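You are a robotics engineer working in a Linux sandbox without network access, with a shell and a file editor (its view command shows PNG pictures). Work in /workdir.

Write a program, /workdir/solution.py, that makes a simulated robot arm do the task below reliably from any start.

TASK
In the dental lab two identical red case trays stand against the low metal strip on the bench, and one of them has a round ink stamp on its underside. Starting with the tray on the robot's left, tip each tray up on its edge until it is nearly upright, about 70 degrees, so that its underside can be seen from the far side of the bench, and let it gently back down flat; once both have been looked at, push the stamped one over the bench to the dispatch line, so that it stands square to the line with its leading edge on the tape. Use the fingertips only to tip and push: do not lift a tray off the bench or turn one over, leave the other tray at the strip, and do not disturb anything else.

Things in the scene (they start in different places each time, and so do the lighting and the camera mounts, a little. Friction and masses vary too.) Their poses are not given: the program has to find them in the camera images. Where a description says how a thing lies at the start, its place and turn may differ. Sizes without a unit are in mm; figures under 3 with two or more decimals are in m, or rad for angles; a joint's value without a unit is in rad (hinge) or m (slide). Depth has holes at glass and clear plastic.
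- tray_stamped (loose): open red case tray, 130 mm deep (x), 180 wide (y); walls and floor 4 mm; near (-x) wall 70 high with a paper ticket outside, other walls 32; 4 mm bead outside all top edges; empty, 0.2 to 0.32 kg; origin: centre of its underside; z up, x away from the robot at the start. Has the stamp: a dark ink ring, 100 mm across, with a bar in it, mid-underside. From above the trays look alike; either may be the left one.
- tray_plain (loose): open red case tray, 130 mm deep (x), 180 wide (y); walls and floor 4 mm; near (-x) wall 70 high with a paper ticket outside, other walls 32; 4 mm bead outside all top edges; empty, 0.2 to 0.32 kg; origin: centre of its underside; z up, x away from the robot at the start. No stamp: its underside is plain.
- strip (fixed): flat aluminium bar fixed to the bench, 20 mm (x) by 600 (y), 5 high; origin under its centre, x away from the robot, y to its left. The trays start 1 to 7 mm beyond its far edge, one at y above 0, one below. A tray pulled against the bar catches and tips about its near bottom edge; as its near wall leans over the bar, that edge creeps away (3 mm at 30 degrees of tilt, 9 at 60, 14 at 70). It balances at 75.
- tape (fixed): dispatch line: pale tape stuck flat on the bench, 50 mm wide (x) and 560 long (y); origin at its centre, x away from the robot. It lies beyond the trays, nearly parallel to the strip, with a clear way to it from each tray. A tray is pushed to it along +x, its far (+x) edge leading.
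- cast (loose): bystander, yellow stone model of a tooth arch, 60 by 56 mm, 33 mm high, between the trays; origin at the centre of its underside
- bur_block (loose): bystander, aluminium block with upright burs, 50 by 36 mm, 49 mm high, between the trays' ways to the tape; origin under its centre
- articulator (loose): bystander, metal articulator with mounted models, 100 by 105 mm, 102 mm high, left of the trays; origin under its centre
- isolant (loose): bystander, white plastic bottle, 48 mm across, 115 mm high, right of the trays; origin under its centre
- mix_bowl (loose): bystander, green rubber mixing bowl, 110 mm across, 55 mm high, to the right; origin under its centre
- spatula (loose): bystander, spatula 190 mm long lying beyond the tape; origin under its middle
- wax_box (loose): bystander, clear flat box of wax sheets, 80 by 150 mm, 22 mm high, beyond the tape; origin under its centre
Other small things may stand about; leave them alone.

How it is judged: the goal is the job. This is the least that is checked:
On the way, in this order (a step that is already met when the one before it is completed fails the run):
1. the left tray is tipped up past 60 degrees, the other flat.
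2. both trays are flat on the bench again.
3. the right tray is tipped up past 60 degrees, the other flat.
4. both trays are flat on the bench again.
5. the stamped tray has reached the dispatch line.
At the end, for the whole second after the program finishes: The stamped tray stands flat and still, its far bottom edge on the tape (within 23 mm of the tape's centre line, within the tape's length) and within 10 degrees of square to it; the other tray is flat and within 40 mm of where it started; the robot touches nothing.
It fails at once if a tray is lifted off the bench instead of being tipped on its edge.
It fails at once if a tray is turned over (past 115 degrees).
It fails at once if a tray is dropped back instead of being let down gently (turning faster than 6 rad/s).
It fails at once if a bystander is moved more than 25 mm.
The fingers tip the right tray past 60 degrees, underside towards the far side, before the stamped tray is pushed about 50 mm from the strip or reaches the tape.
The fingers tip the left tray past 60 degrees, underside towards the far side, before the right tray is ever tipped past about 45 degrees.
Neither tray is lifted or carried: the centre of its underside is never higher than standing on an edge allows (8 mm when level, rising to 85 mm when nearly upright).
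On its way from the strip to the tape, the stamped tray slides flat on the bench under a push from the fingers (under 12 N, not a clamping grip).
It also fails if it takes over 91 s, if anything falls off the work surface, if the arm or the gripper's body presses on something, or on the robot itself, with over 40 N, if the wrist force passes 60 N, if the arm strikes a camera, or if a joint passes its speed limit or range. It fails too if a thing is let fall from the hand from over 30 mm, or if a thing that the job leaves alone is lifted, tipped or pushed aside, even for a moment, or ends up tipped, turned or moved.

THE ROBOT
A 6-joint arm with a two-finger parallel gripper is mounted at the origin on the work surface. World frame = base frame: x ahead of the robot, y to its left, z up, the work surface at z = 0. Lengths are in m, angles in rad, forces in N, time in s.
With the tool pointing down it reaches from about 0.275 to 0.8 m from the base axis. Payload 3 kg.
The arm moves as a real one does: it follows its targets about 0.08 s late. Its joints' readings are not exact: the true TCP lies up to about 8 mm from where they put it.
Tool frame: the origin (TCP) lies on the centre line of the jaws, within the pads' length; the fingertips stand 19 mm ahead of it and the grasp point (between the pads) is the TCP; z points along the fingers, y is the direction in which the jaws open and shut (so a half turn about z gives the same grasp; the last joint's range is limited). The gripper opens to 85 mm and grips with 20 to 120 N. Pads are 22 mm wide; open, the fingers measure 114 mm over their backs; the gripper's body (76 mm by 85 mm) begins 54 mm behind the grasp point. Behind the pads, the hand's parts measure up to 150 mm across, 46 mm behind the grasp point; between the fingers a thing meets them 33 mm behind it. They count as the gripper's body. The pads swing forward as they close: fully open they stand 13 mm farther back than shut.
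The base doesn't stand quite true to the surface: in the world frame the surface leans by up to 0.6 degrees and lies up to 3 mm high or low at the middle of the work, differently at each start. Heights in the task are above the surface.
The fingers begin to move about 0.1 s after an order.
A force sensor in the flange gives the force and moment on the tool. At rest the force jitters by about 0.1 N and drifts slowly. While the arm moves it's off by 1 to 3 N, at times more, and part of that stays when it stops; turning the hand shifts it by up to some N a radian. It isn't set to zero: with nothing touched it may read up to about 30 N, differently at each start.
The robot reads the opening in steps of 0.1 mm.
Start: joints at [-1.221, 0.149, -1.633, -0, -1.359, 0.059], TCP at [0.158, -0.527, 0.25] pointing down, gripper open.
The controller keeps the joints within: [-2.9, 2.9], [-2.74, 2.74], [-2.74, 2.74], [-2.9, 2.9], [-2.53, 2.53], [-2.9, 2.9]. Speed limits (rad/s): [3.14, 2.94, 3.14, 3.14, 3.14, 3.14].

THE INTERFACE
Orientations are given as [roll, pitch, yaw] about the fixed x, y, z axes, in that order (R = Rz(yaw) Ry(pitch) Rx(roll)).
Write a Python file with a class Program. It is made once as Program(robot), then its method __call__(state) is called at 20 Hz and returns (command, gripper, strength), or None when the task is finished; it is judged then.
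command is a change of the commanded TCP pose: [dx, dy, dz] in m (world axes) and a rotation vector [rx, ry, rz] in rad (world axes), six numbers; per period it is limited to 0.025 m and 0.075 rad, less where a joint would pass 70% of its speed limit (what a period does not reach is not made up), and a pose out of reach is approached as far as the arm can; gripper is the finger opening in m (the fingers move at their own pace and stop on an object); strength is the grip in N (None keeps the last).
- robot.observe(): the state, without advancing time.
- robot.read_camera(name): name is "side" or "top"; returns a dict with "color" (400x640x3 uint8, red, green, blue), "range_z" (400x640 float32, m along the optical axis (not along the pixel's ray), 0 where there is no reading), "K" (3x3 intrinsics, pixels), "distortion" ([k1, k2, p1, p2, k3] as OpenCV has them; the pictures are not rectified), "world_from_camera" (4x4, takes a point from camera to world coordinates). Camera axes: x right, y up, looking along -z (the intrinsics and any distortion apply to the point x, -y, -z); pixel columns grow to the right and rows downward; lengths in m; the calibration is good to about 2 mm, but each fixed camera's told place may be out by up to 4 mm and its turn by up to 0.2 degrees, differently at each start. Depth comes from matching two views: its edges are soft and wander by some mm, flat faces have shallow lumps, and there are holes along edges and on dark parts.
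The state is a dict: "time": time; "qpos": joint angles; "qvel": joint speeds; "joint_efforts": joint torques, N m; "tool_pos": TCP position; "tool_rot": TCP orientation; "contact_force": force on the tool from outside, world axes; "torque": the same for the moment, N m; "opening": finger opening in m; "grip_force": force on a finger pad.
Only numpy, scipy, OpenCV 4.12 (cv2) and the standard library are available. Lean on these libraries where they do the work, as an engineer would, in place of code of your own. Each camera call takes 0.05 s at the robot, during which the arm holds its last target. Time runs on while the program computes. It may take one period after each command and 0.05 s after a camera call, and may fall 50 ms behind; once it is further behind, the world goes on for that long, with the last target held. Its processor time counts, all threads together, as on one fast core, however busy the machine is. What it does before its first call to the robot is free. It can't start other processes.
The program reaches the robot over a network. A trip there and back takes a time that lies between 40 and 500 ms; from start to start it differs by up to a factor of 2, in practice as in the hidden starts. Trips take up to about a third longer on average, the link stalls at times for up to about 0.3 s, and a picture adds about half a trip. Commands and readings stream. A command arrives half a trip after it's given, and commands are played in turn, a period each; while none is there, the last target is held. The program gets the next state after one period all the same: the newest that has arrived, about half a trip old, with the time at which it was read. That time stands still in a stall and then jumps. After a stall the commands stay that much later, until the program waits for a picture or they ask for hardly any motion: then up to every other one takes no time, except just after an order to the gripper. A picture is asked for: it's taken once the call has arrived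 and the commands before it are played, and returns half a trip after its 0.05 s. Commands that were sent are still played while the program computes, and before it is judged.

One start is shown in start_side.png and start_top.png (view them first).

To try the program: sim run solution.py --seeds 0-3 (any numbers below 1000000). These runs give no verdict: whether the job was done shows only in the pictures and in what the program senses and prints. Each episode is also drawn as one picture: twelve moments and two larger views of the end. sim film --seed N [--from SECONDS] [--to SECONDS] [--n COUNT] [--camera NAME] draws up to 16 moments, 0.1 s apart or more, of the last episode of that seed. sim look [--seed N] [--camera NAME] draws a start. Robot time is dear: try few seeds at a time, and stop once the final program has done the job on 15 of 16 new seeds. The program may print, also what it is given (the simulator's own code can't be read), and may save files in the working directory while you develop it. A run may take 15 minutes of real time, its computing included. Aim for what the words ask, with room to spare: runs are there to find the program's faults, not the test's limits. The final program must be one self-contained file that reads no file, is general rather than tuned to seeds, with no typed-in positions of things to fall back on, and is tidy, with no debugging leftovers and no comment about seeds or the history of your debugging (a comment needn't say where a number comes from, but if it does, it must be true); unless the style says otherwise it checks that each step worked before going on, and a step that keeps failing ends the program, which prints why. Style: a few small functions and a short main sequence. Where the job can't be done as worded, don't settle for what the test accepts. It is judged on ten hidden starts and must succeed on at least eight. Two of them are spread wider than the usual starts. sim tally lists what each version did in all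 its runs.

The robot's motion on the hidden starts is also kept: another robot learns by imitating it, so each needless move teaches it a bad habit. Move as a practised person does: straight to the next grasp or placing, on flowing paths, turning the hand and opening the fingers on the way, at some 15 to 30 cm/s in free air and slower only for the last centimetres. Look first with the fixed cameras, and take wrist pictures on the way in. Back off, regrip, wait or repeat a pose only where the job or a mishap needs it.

View /workdir/start_side.png

View /workdir/start_top.png

```bash
cd /workdir; ls -la; sim --help; sim run --help; sim film --help; sim look --help; nproc; python3 -c "import matplotlib; print('mpl')"
```

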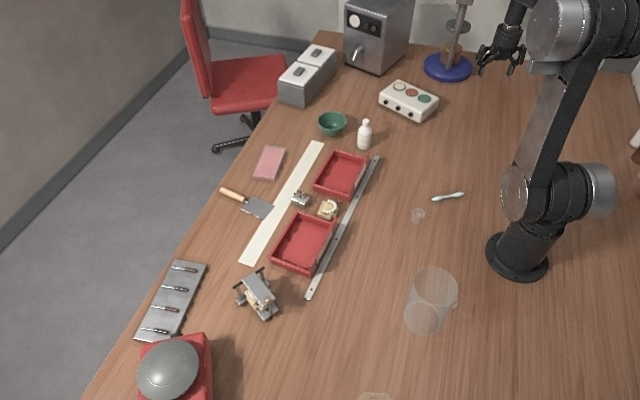

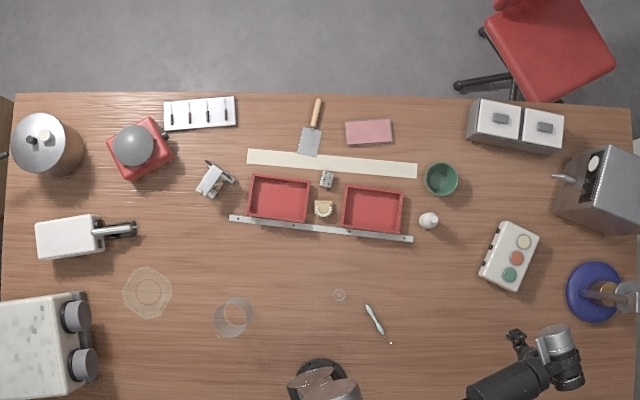

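```text
total 672
drwxr-xr-x  3 agent agent   4096 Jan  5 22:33 .
drwxr-xr-x 23 root  root    4096 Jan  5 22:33 ..
drwxr-xr-x  2 agent agent   4096 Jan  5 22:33 pics
-rw-r--r--  1 agent agent 339977 Jan  1  1970 start_side.png
-rw-r--r--  1 agent agent 330866 Jan  1  1970 start_top.png
usage: sim [-h] {run,look,film,tally} ...

positional arguments:
  {run,look,film,tally}

options:
  -h, --help            show this help message and exit
usage: sim run [-h] [--seeds SEEDS] [--film] program

positional arguments:
  program

options:
  -h, --help     show this help message and exit
  --seeds SEEDS
  --film
usage: sim film [-h] [--seed SEED] [--from START] [--to STOP] [--n N]
                [--camera CAMERA]

options:
  -h, --help       show this help message and exit
  --seed SEED
  --from START
  --to STOP
  --n N
  --camera CAMERA
usage: sim look [-h] [--seed SEED] [--camera CAMERA]

options:
  -h, --help       show this help message and exit
  --seed SEED
  --camera CAMERA
4
Traceback (most recent call last):
  File "<string>", line 1, in <module>
    import matplotlib; print('mpl')
    ^^^^^^^^^^^^^^^^^
ModuleNotFoundError: No module named 'matplotlib'
```

```bash
cd /workdir; mkdir -p data; cat > probe.py <<'E'
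import pickle,time,os,glob
class Program:
    def __init__(s,robot): s.r=robot
    def __call__(s,st):
        d={'st':st}
        for n in('top','side'):
            d[n]=s.r.read_camera(n); print(s.r.observe()['time'])
        d['top2']=s.r.read_camera('top')
        k=len(glob.glob('/workdir/data/p*.pkl'))
        name='/workdir/data/p_%.4f.pkl'%d['top']['world_from_camera'][0,3]
        pickle.dump(d,open(name,'wb')); print(name,st)
        for n in('top','side'): print(d[n]['K'],d[n]['distortion'],d[n]['world_from_camera'])
        return None
E
time sim run probe.py --seeds 0-5; ls data pics
```

```text
seed 0: ran (1.72 s)
  peaks (forces smoothed over 0.04 s; joint_speed as a share of its limit): {'wrist_N': 0.02, 'joint_speed': 0.0}
  printed:
    0.1167
    0.2583
    /workdir/data/p_0.4470.pkl {'time': 0.0, 'qpos': array([-1.22110559e+00,  1.49605484e-01, -1.63352828e+00,  8.26168319e-05,
           -1.35949805e+00,  5.88795711e-02]), 'qvel': array([ 0.00057965, -0.00015996, -0.00108871, -0.00063336, -0.00082832,
           -0.00013166]), 'joint_efforts': array([-4.21337438e-02, -2.54137769e+01,  2.53212196e+01, -7.20103039e-01,
           -1.56479592e-02,  1.09204175e-02]), 'tool_pos': array([ 0.1576535 , -0.52669024,  0.24975797]), 'tool_rot': array([-3.14157318e+00,  1.04211308e-03, -1.28000252e+00]), 'contact_force': array([  4.29882692,   7.95334619, -13.30214314]), 'torque': array([ 0.26381759, -0.02046326,  0.0737667 ]), 'grip_force': 0.0, 'opening': 0.08536200000000001}
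    [[480.81906775   0.         318.17753416]
     [  0.         480.81906775 203.28461652]
     [  0.           0.           1.        ]] [-0.13966698  0.          0.          0.          0.        ] [[-0.00592209  0.99477497 -0.10192004  0.44701254]
     [-0.99997312 -0.00633169 -0.00369585  0.00599913]
     [-0.00432186  0.10189541  0.99478573  1.54977035]
     [ 0.          0.          0.          1.        ]]
    [[410.47325227   0.         319.15084969]
     [  0.         410.47325227 200.12264094]
     [  0.           0.           1.        ]] [0.00545311 0.         0.         0.         0.        ] [[-0.93596574  0.27827794 -0.21570702  0.33294823]
     [-0.35193416 -0.72112884  0.59675417  0.7599775 ]
     [ 0.01051097  0.63445613  0.77288741  1.0053813 ]
     [ 0.          0.          0.          1.        ]]
seed 1: ran (1.72 s)
  peaks (forces smoothed over 0.04 s; joint_speed as a share of its limit): {'wrist_N': 0.04, 'joint_speed': 0.0}
  printed:
    0.1167
    0.2583
    /workdir/data/p_0.4447.pkl {'time': 0.0, 'qpos': array([-1.22110641e+00,  1.49615748e-01, -1.63354087e+00,  7.08455224e-05,
           -1.35949436e+00,  5.89047638e-02]), 'qvel': array([-0.00017114,  0.00049286, -0.00093887, -0.00073458,  0.00174921,
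            0.00124411]), 'joint_efforts': array([ 2.23680031e-01, -2.55282666e+01,  2.01243990e+01, -6.94698427e-01,
            6.33000632e-03,  2.53193722e-02]), 'tool_pos': array([ 0.15764839, -0.52668759,  0.24974672]), 'tool_rot': array([-3.14158582e+00,  1.06056316e-03, -1.28002606e+00]), 'contact_force': array([ 1.09901621, -7.80246917, -3.43608174]), 'torque': array([ 0.02298893, -0.00025624,  0.0189888 ]), 'grip_force': 0.0, 'opening': 0.08536200000000001}
    [[480.81906775   0.         318.17753416]
     [  0.         480.81906775 203.28461652]
     [  0.           0.           1.        ]] [-0.13966698  0.          0.          0.          0.        ] [[-2.01748702e-02  9.94728159e-01 -1.00542849e-01  4.44720445e-01]
     [-9.99794518e-01 -2.02710925e-02  6.46297677e-05  2.53037269e-02]
     [-1.97382435e-03  1.00523493e-01  9.94932727e-01  1.57095692e+00]
     [ 0.00000000e+00  0.00000000e+00  0.00000000e+00  1.00000000e+00]]
    [[410.47325227   0.         319.15084969]
     [  0.         410.47325227 200.12264094]
     [  0.           0.           1.        ]] [0.00545311 0.         0.         0.         0.        ] [[-0.94802121  0.2430178  -0.20542184  0.34068036]
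     [-0.31815138 -0.73597069  0.59760091  0.78065414]
     [-0.00595679  0.63189358  0.77503227  1.014316  ]
     [ 0.          0.          0.          1.        ]]
seed 2: ran (1.74 s)
  peaks (forces smoothed over 0.04 s; joint_speed as a share of its limit): {'wrist_N': 0.02, 'joint_speed': 0.0}
  printed:
    0.1167
    0.2583
    /workdir/data/p_0.4386.pkl {'time': 0.0, 'qpos': array([-1.22108055e+00,  1.49614166e-01, -1.63353537e+00,  8.25873516e-05,
           -1.35950628e+00,  5.89124068e-02]), 'qvel': array([-0.00044887, -0.00051754,  0.00055741,  0.0005864 ,  0.00129958,
           -0.000975  ]), 'joint_efforts': array([-1.04107054e-01, -2.54564663e+01,  2.53250557e+01, -7.25739083e-01,
           -1.32413333e-02, -1.96377581e-02]), 'tool_pos': array([ 0.15766476, -0.52668101,  0.24974972]), 'tool_rot': array([-3.14157466e+00,  1.06607390e-03, -1.28001031e+00]), 'contact_force': array([ -0.32417474,  -2.79209062, -11.47417068]), 'torque': array([ 0.05953942, -0.17334453,  0.04151573]), 'grip_force': 0.0, 'opening': 0.08536200000000001}
    [[480.81906775   0.         318.17753416]
     [  0.         480.81906775 203.28461652]
     [  0.           0.           1.        ]] [-0.13966698  0.          0.          0.          0.        ] [[ 0.01486542  0.99410181 -0.10742723  0.43862077]
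     [-0.99979552  0.01625105  0.01203428  0.03144411]
     [ 0.01370911  0.10722637  0.99414011  1.57208788]
     [ 0.          0.          0.          1.        ]]
    [[410.47325227   0.         319.15084969]
     [  0.         410.47325227 200.12264094]
     [  0.           0.           1.        ]] [0.00545311 0.         0.         0.         0.        ] [[-0.93589893  0.27160463 -0.22433037  0.32618602]
     [-0.35226387 -0.72489538  0.59197707  0.7756094 ]
     [-0.00183234  0.63305419  0.77410531  1.03830242]
     [ 0.          0.          0.          1.        ]]
seed 3: ran (1.74 s)
  peaks (forces smoothed over 0.04 s; joint_speed as a share of its limit): {'wrist_N': 0.02, 'joint_speed': 0.0}
  printed:
    0.1083
    0.2583
    /workdir/data/p_0.4390.pkl {'time': 0.0, 'qpos': array([-1.22108452e+00,  1.49615931e-01, -1.63354340e+00,  8.28562577e-05,
           -1.35948058e+00,  5.88996888e-02]), 'qvel': array([-7.68874390e-04,  7.45265436e-04,  9.14106709e-05,  2.84866488e-04,
           -3.42937383e-04, -6.83189995e-04]), 'joint_efforts': array([-2.56173373e-01, -3.51119652e+01,  2.00826209e+01, -7.07884232e-01,
           -1.51474707e-02, -3.86586220e-03]), 'tool_pos': array([ 0.15766423, -0.52668572,  0.24974477]), 'tool_rot': array([-3.14157345e+00,  1.05020979e-03, -1.28000162e+00]), 'contact_force': array([3.82100491, 0.13783392, 0.65606285]), 'torque': array([-0.00908319, -0.04876111,  0.03528438]), 'grip_force': 0.0, 'opening': 0.08536200000000001}
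    [[480.81906775   0.         318.17753416]
     [  0.         480.81906775 203.28461652]
     [  0.           0.           1.        ]] [-0.13966698  0.          0.          0.          0.        ] [[ 0.023355    0.99541174 -0.0927901   0.43904184]
     [-0.99968997  0.02245195 -0.01076438  0.02090497]
     [-0.00863167  0.09301274  0.9956275   1.57036352]
     [ 0.          0.          0.          1.        ]]
    [[410.47325227   0.         319.15084969]
     [  0.         410.47325227 200.12264094]
     [  0.           0.           1.        ]] [0.00545311 0.         0.         0.         0.        ] [[-0.93984795  0.25514506 -0.22712736  0.30247018]
     [-0.34158091 -0.70758807  0.61858031  0.7846296 ]
     [-0.0028849   0.65895381  0.75217788  0.99528255]
     [ 0.          0.          0.          1.        ]]
seed 4: ran (1.92 s)
  peaks (forces smoothed over 0.04 s; joint_speed as a share of its limit): {'wrist_N': 0.04, 'joint_speed': 0.0}
  printed:
    0.1583
    0.3583
    /workdir/data/p_0.4416.pkl {'time': 0.0, 'qpos': array([-1.22110299e+00,  1.49617169e-01, -1.63353697e+00,  8.63615067e-05,
           -1.35949183e+00,  5.88990364e-02]), 'qvel': array([-0.0001422 ,  0.00035124, -0.00011302, -0.00057778, -0.00088931,
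            0.00031373]), 'joint_efforts': array([ 1.78539754e-01, -2.56266987e+01,  2.00904274e+01, -6.92055407e-01,
           -4.99890715e-02, -1.49007402e-02]), 'tool_pos': array([ 0.15765518, -0.52668749,  0.24974709]), 'tool_rot': array([-3.14157038e+00,  1.05645924e-03, -1.28002017e+00]), 'contact_force': array([-9.68335857, -0.94925807, -2.84896462]), 'torque': array([-0.04829256,  0.26524566,  0.08709333]), 'grip_force': 0.0, 'opening': 0.08536200000000001}
    [[480.81906775   0.         318.17753416]
     [  0.         480.81906775 203.28461652]
     [  0.           0.           1.        ]] [-0.13966698  0.          0.          0.          0.        ] [[ 0.01327299  0.99435904 -0.10523269  0.44161921]
     [-0.99987548  0.0123005  -0.009885    0.01441082]
     [-0.00853482  0.10535079  0.9943985   1.57798525]
     [ 0.          0.          0.          1.        ]]
    [[410.47325227   0.         319.15084969]
     [  0.         410.47325227 200.12264094]
     [  0.           0.           1.        ]] [0.00545311 0.         0.         0.         0.        ] [[-0.9537348   0.2409788  -0.17977528  0.3540615 ]
     [-0.30049387 -0.7448325   0.59575832  0.75546031]
     [ 0.00966265  0.62221681  0.78278533  1.03033469]
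     [ 0.          0.          0.          1.        ]]
seed 5: ran (1.73 s)
  peaks (forces smoothed over 0.04 s; joint_speed as a share of its limit): {'wrist_N': 0.01, 'joint_speed': 0.0}
  printed:
    0.1083
    0.2583
    /workdir/data/p_0.4409.pkl {'time': 0.0, 'qpos': array([-1.22108988e+00,  1.49603015e-01, -1.63354119e+00,  6.67270535e-05,
           -1.35949285e+00,  5.88873333e-02]), 'qvel': array([ 4.75293835e-04,  1.24359869e-03, -6.25675684e-04, -1.17569820e-03,
            2.06287376e-04,  5.18011805e-05]), 'joint_efforts': array([-8.97846264e-02, -2.54674992e+01,  2.01159718e+01, -7.00002878e-01,
           -4.00163365e-02,  1.26716453e-02]), 'tool_pos': array([ 0.15765623, -0.52668614,  0.24975375]), 'tool_rot': array([-3.14158901e+00,  1.04643377e-03, -1.27999124e+00]), 'contact_force': array([ 1.69144444, -9.30795572, -1.86646823]), 'torque': array([-0.639089  , -0.06063579, -0.28449716]), 'grip_force': 0.0, 'opening': 0.08536200000000001}
    [[480.81906775   0.         318.17753416]
     [  0.         480.81906775 203.28461652]
     [  0.           0.           1.        ]] [-0.13966698  0.          0.          0.          0.        ] [[-0.01482598  0.99507804 -0.09797901  0.44091575]
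     [-0.99988231 -0.01436789  0.00537936  0.02352668]
     [ 0.00394513  0.09804723  0.99517394  1.56035541]
     [ 0.          0.          0.          1.        ]]
    [[410.47325227   0.         319.15084969]
     [  0.         410.47325227 200.12264094]
     [  0.           0.           1.        ]] [0.00545311 0.         0.         0.         0.        ] [[-0.94579129  0.23713102 -0.22191824  0.31660172]
     [-0.32412945 -0.73224904  0.59895863  0.76822125]
     [-0.02046775  0.63842009  0.76941592  1.02268286]
     [ 0.          0.          0.          1.        ]]
6 run
data:
p_0.4386.pkl
p_0.4390.pkl
p_0.4409.pkl
p_0.4416.pkl
p_0.4447.pkl
p_0.4470.pkl

pics:

real	0m8.473s
user	0m0.026s
sys	0m0.007s
```

```bash
cd /workdir; cat > viz.py <<'E'
import pickle,glob,numpy as np,cv2
def cloud(c):
    h,w=c['range_z'].shape
    u,v=np.meshgrid(np.arange(w),np.arange(h))
    n=cv2.undistortPoints(np.stack([u,v],-1).reshape(-1,1,2).astype(np.float64),np.array(c['K']),np.array(c['distortion'])).reshape(h,w,2)
    z=c['range_z']; p=np.stack([n[...,0]*z,-n[...,1]*z,-z],-1); T=np.array(c['world_from_camera'])
    return p@T[:3,:3].T+T[:3,3]
if __name__=='__main__':
  rows=[]
  for f in sorted(glob.glob('data/p_*.pkl'))[:4]:
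    d=pickle.load(open(f,'rb')); r=[]
    for n,(x0,y0) in (('top',(200,110)),('side',(190,130))):
        c=d[n];P=cloud(c)
        h=cv2.applyColorMap(np.clip((P[...,2]+.01)/.09*255,0,255).astype(np.uint8),cv2.COLORMAP_TURBO);h[c['range_z']==0]=0
        for im in (c['color'][...,::-1],h):
            r.append(cv2.resize(im[y0:y0+170,x0:x0+250],None,fx=2,fy=2,interpolation=cv2.INTER_NEAREST))
    rows.append(np.hstack(r))
  cv2.imwrite('v.png',np.vstack(rows))
  cv2.imwrite('v2.png',np.vstack([cv2.resize(d[n]['color'][130:280,210:440,::-1],None,fx=5,fy=5,interpolation=cv2.INTER_CUBIC) for n in('top','side')]))
E
python3 viz.py
```

View /workdir/v.png

View /workdir/v2.png

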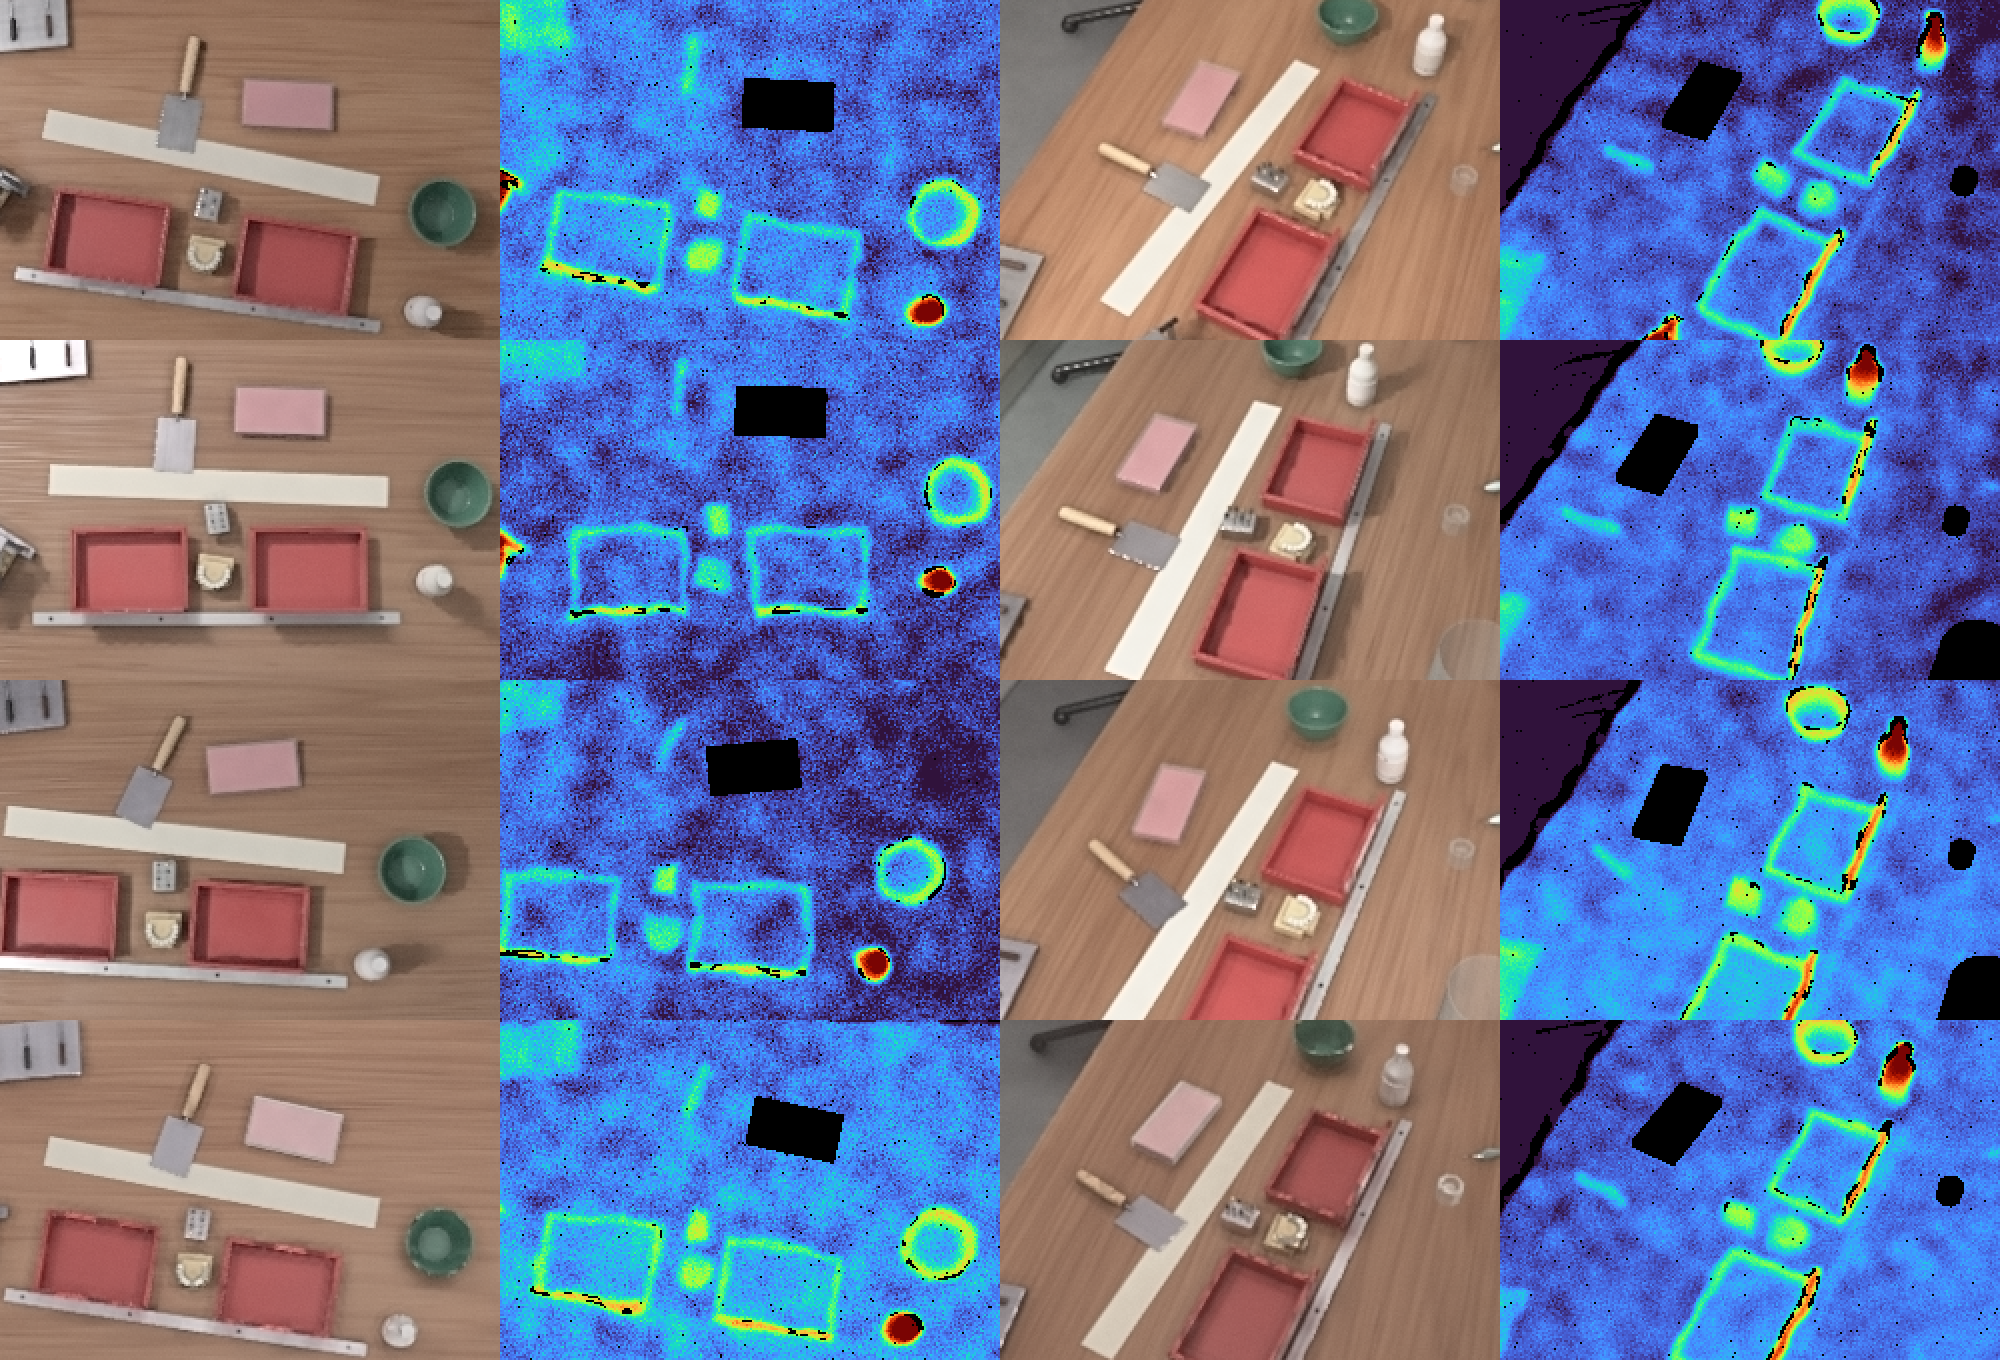

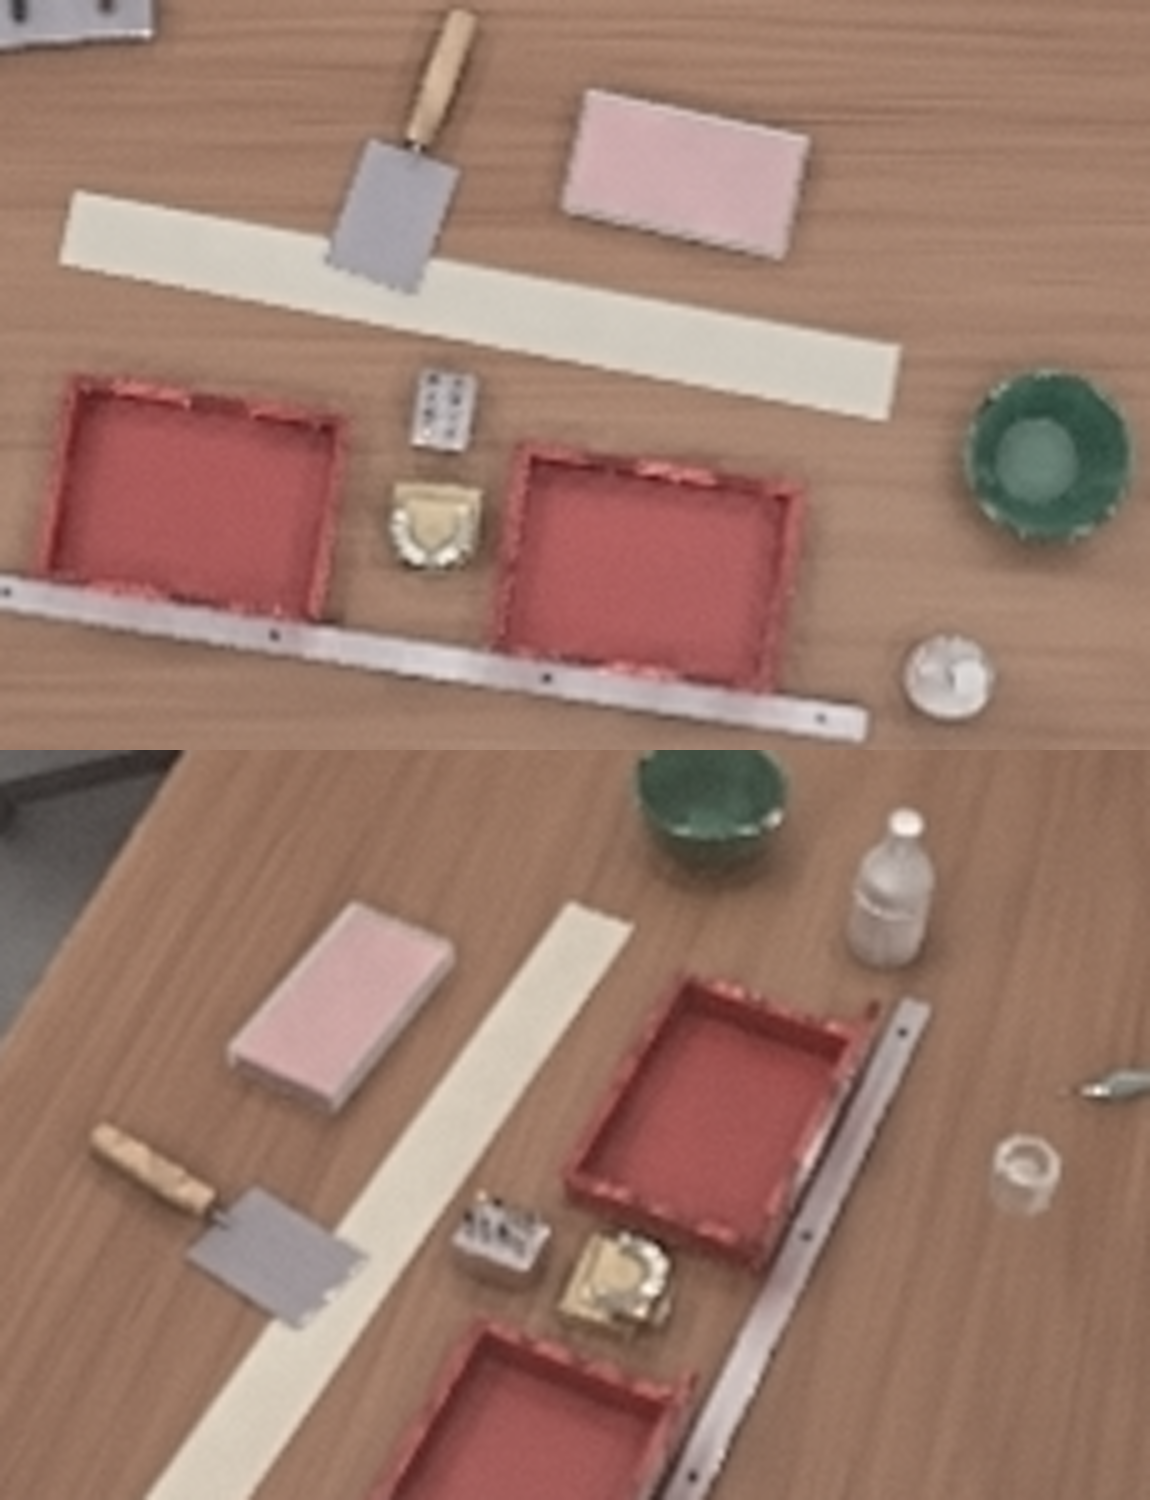

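```bash
cd /workdir; cat > g.py <<'E'
from viz import *
for f in sorted(glob.glob('data/p_*.pkl')):
    d=pickle.load(open(f,'rb')); c=d['top'];P=cloud(c);im=c['color'].astype(float)
    red=(im[...,0]>1.6*im[...,1])&(im[...,2]>0.9*im[...,1])&(abs(P[...,1])<.4)&(P[...,2]>-.03)
    n,l,s,_=cv2.connectedComponentsWithStats(red.astype(np.uint8))
    for i in range(1,n):
        if s[i,4]<800: continue
        p=P[(l==i)&(c['range_z']>0)]; (cx,cy),(w,h),a=cv2.minAreaRect(p[:,:2].astype(np.float32)); a=np.radians((a+45)%90-45)
        u=np.array([np.cos(a),np.sin(a),0]); e=np.array([cx,cy,0])-.05*u
        out=[]
        for k in('top','side'):
            v=d[k]['world_from_camera'][:3,3]-e; out.append(round(np.degrees(np.arctan2(v[2],v@u)),1))
        print(f,np.round([cx,cy,w,h,np.degrees(a)],3),'underside first visible at tilt',out)
E
python3 g.py; sim look --seed 7 --camera far; sim look --seed 7; sim tally
```

```text
data/p_0.4386.pkl [ 0.522  0.217  0.185  0.137 -7.098] underside first visible at tilt [np.float64(90.4), np.float64(101.6)]
data/p_0.4386.pkl [ 0.483 -0.085  0.191  0.137 -8.234] underside first visible at tilt [np.float64(90.4), np.float64(102.4)]
data/p_0.4390.pkl [ 0.52  -0.081  0.135  0.19   2.623] underside first visible at tilt [np.float64(91.0), np.float64(97.3)]
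data/p_0.4390.pkl [0.511 0.211 0.134 0.188 1.552] underside first visible at tilt [np.float64(91.0), np.float64(98.2)]
data/p_0.4409.pkl [ 0.521  0.304  0.188  0.135 -2.997] underside first visible at tilt [np.float64(90.6), np.float64(99.9)]
data/p_0.4409.pkl [ 5.000e-01 -2.000e-03  1.940e-01  1.350e-01 -4.512e+00] underside first visible at tilt [np.float64(90.4), np.float64(100.7)]
data/p_0.4416.pkl [ 0.52   0.256  0.191  0.136 -7.736] underside first visible at tilt [np.float64(89.8), np.float64(100.0)]
data/p_0.4416.pkl [ 0.478 -0.037  0.187  0.135 -7.003] underside first visible at tilt [np.float64(89.7), np.float64(99.4)]
data/p_0.4447.pkl [ 0.584 -0.152  0.138  0.196  8.263] underside first visible at tilt [np.float64(92.3), np.float64(93.2)]
data/p_0.4447.pkl [0.544 0.128 0.137 0.192 7.91 ] underside first visible at tilt [np.float64(92.3), np.float64(93.5)]
data/p_0.4470.pkl [ 0.531  0.056  0.188  0.136 -9.074] underside first visible at tilt [np.float64(90.9), np.float64(104.3)]
data/p_0.4470.pkl [ 0.478 -0.279  0.192  0.138 -9.005] underside first visible at tilt [np.float64(90.9), np.float64(104.3)]
picture: /workdir/pics/look_2.png
version 1, probe.py: 6 runs, on seeds 0-5; peak wrist force 0 N, highest fall 0 mm, largest shift of a thing to be left alone 0 mm
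The program as it stands hasn't run.
refused: cameras: side, top
```

```bash
cd /workdir; cat > perc.py <<'E'
import cv2
import numpy as np
from scipy.spatial.transform import Rotation

TRAY_DEPTH, TRAY_WIDTH, WALL, BEAD = 0.130, 0.180, 0.004, 0.004
LOW_WALL, HIGH_WALL = 0.032, 0.070
STRIP_WIDTH, STRIP_HEIGHT, TAPE_WIDTH = 0.020, 0.005, 0.050
MM = 0.001


class Failure(Exception):
    """A step did not work and the job cannot go on."""


class Frame:
    """A place on the bench and a heading: x away from the robot, y to its left, z up."""

    def __init__(self, origin, yaw):
        self.origin, self.yaw = np.asarray(origin, float), yaw
        self.axes = Rotation.from_euler("z", yaw).as_matrix()
        self.x, self.y, self.z = self.axes.T

    def world(self, x, y=0.0, z=0.0):
        return self.origin + self.axes @ [x, y, z]

    def local(self, point):
        return (point - self.origin) @ self.axes


def plane_view(shot, corner, row_step, column_step, shape):
    """The picture resampled on a flat grid in the world."""
    camera = shot["world_from_camera"]
    grid = np.column_stack([column_step, row_step, corner - camera[:3, 3]])
    rays = np.diag([1, -1, -1]) @ camera[:3, :3].T @ grid
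    maps = cv2.initUndistortRectifyMap(shot["K"], shot["distortion"], np.linalg.inv(rays),
                                       np.eye(3), shape[::-1], cv2.CV_32FC1)
    return cv2.remap(shot["color"], *maps, cv2.INTER_LINEAR).astype(np.float32) + 1


def plan_view(shot, frame, height, half_x, half_y, step=MM):
    """A level view round a frame, with the x of its rows and the y of its columns."""
    xs, ys = (np.arange(-half, half + step / 2, step) for half in (half_x, half_y))
    view = plane_view(shot, frame.world(xs[0], ys[0], height), frame.x * step, frame.y * step,
                      (len(xs), len(ys)))
    return view, xs, ys


def redness(view):
    """High on the trays, near zero on wood, metal and tape."""
    red, green, blue = cv2.split(view)
    return (red - 2 * green + blue) / (red + green + blue)


def paleness(view):
    """High on metal and tape, lower on wood and on the trays."""
    return view[..., 2] / view[..., 0]


def fit_line(along, across):
    """Offset and slope of the line through most of the points."""
    points = np.column_stack([along, across]).astype(np.float32) / MM
    run, rise, a, b = cv2.fitLine(points, cv2.DIST_WELSCH, 0, 0.01, 0.001).ravel()
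    return float(b - a * rise / run) * MM, float(rise / run)


def refine_tray(shot, guess):
    """The frame of a flat tray, from the edges of its far and side rims."""
    view, xs, ys = plan_view(shot, guess, LOW_WALL, 0.085, 0.110)
    red = redness(view)
    mask = red > np.median(red) / 2
    columns, rows = abs(ys) < 0.08, abs(xs) < 0.05
    far, turn = fit_line(ys[columns], xs[::-1][mask[::-1, columns].argmax(0)])
    left = np.median(ys[::-1][mask[rows, ::-1].argmax(1)])
    right = np.median(ys[mask[rows].argmax(1)])
    return Frame(guess.world(far - BEAD - TRAY_DEPTH / 2, (left + right) / 2), guess.yaw - turn)


def find_trays(shot):
    """The frames of the trays that lie flat and in full view, left one first."""
    reach = Frame([0.55, 0, 0], 0.0)
    view, xs, ys = plan_view(shot, reach, LOW_WALL, 0.32, 0.62, 2 * MM)
    mask = cv2.morphologyEx(np.uint8(redness(view) > 0.12), cv2.MORPH_OPEN, np.ones((3, 3)))
    trays = []
    for outline in cv2.findContours(mask, cv2.RETR_EXTERNAL, cv2.CHAIN_APPROX_NONE)[0]:
        points = np.float32(np.column_stack([xs[outline[:, 0, 1]], ys[outline[:, 0, 0]]]) / MM)
        centre, size, angle = cv2.minAreaRect(points)
        if angle > 45:
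            size, angle = size[::-1], angle - 90
        misfit = np.multiply(size, MM) - 2 * BEAD - [TRAY_DEPTH, TRAY_WIDTH]
        if abs(misfit).max() < 0.02 and cv2.contourArea(points) > 0.8 * size[0] * size[1]:
            guess = Frame(reach.world(*np.multiply(centre, MM)), np.radians(angle))
            trays.append(refine_tray(shot, guess))
    return sorted(trays, key=lambda tray: -tray.origin[1])


def find_band(shot, guess, half_x, width, measure, name):
    """The frame on the centre line of a pale band that runs roughly along the guess's y."""
    view, xs, ys = plan_view(shot, guess, 0.0, half_x, 0.25)
    inside = np.ones(round(width / MM) + 1)
    flank = np.full(6, -1 / 12)
    score = cv2.filter2D(measure(view), -1, np.r_[flank, inside / len(inside), flank][:, None])
    middle = xs[score.argmax(0)]
    offset, slope = fit_line(ys, middle)
    if DBG: print(name,np.mean(abs(middle - offset - slope * ys) < 3 * MM))
    if np.mean(abs(middle - offset - slope * ys) < 3 * MM) < 0.4:
        raise Failure(f"the {name} was not found")
    return Frame(guess.world(offset), guess.yaw - np.arctan(slope))
DBG=0
def survey(shot):
    trays = find_trays(shot)
    if len(trays) != 2:
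        raise Failure(f"{len(trays)} trays found instead of two")
    row = Frame((trays[0].origin + trays[1].origin) / 2, (trays[0].yaw + trays[1].yaw) / 2)
    behind = Frame(row.world(-(TRAY_DEPTH + STRIP_WIDTH) / 2), row.yaw)
    strip = find_band(shot, behind, 0.04, STRIP_WIDTH, paleness, "strip")
    beyond = Frame(row.world(TRAY_DEPTH / 2 + 0.14), row.yaw)
    tape = find_band(shot, beyond, 0.13, TAPE_WIDTH, lambda view: view[..., 1], "tape")
    return trays, strip, tape
E
cat > t1.py <<'E'
import perc,pickle,glob,time
from perc import *
perc.DBG=1
ims=[]
for f in sorted(glob.glob('data/p_*.pkl')):
    d=pickle.load(open(f,'rb'))
    for k in('top','top2'):
        t=time.time();trays,strip,tape=survey(d[k]);t=time.time()-t
        print(f,round(t,3),strip.origin.round(4),np.degrees(strip.yaw).round(2),[((strip.local(a.origin)[:2]*1e3-[75,0]).round(1),np.degrees(a.yaw-strip.yaw).round(2)) for a in trays+[tape]])
    v,xs,ys=plan_view(d['top'],Frame(strip.world(.12),strip.yaw),0,.17,.32)
    g=lambda a:cv2.cvtColor(np.clip(a,0,255).astype(np.uint8),cv2.COLOR_GRAY2BGR)
    im=np.hstack([np.clip(v[...,::-1],0,255).astype(np.uint8),g(redness(v)*600+60),g(paleness(v)*400-160)]);im[[40,60],::6]=(0,255,0)
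    ims.append(im[::-1,::-1])
cv2.imwrite('v.png',np.vstack(ims))
E
python3 t1.py
```

View /workdir/v.png

```text
strip 1.0
tape 0.9840319361277445
data/p_0.4386.pkl 0.014 [0.4227 0.0774 0.    ] -7.45 [(array([  5.3, 152.3]), np.float64(0.77)), (array([   4.9, -152.2]), np.float64(-0.68)), (array([160.9,   0.2]), np.float64(-3.14))]
strip 0.998003992015968
tape 0.9720558882235529
data/p_0.4386.pkl 0.009 [0.4226 0.078  0.    ] -7.54 [(array([  5.3, 151.9]), np.float64(0.52)), (array([   5.5, -152.4]), np.float64(-0.87)), (array([161. ,  -0.7]), np.float64(-3.04))]
strip 1.0
tape 0.9640718562874252
data/p_0.4390.pkl 0.01 [0.4349 0.0599 0.    ] 1.49 [(array([  5.6, 144.8]), np.float64(1.47)), (array([   6.1, -142.1]), np.float64(0.42)), (array([144.6,   3.6]), np.float64(-2.34))]
strip 1.0
tape 0.9620758483033932
data/p_0.4390.pkl 0.009 [0.4349 0.0598 0.    ] 1.52 [(array([  5.5, 144.8]), np.float64(1.51)), (array([   6. , -142.2]), np.float64(0.29)), (array([144.5,   3.5]), np.float64(-2.38))]
strip 0.9940119760479041
tape 0.9900199600798403
data/p_0.4409.pkl 0.007 [0.4278 0.1536 0.    ] -4.16 [(array([  8.5, 153. ]), np.float64(1.38)), (array([   8.5, -151.1]), np.float64(-0.07)), (array([142.8,   2.5]), np.float64(-3.14))]
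strip 0.998003992015968
tape 0.9920159680638723
data/p_0.4409.pkl 0.006 [0.4278 0.1537 0.    ] -4.16 [(array([  8.5, 152.9]), np.float64(1.5)), (array([   8.6, -151.1]), np.float64(-0.24)), (array([142.6,   2.4]), np.float64(-3.13))]
strip 1.0
tape 0.9820359281437125
data/p_0.4416.pkl 0.007 [0.4187 0.1193 0.    ] -7.95 [(array([  6.1, 147.9]), np.float64(-0.05)), (array([   6. , -147.3]), np.float64(0.47)), (array([161.6,   0.9]), np.float64(-2.16))]
strip 1.0
tape 0.9820359281437125
data/p_0.4416.pkl 0.007 [0.4189 0.1198 0.    ] -7.94 [(array([  6.1, 147.5]), np.float64(-0.13)), (array([   5.9, -147.5]), np.float64(0.11)), (array([161.5,  -0. ]), np.float64(-2.19))]
strip 1.0
tape 0.9920159680638723
data/p_0.4447.pkl 0.007 [ 0.4814 -0.0233  0.    ] 8.35 [(array([  9.3, 137.6]), np.float64(-0.11)), (array([   8.3, -138.2]), np.float64(-0.37)), (array([150. ,  -0.9]), np.float64(-0.74))]
strip 1.0
tape 0.9800399201596807
data/p_0.4447.pkl 0.006 [ 0.4814 -0.0236  0.    ] 8.38 [(array([  9.8, 137.8]), np.float64(-0.23)), (array([   8.3, -138.6]), np.float64(-0.27)), (array([150.1,  -1. ]), np.float64(-0.75))]
strip 0.9920159680638723
tape 0.9880239520958084
data/p_0.4470.pkl 0.007 [ 0.4242 -0.0965  0.    ] -8.97 [(array([ 10.6, 166.7]), np.float64(-0.76)), (array([  10.7, -169.1]), np.float64(-0.88)), (array([169.3,  -3.5]), np.float64(1.55))]
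strip 0.9900199600798403
tape 0.9880239520958084
data/p_0.4470.pkl 0.007 [ 0.4242 -0.0962  0.    ] -8.97 [(array([ 10.6, 166.3]), np.float64(-0.76)), (array([  10.7, -168.9]), np.float64(-1.01)), (array([169.3,  -3.8]), np.float64(1.56))]
```

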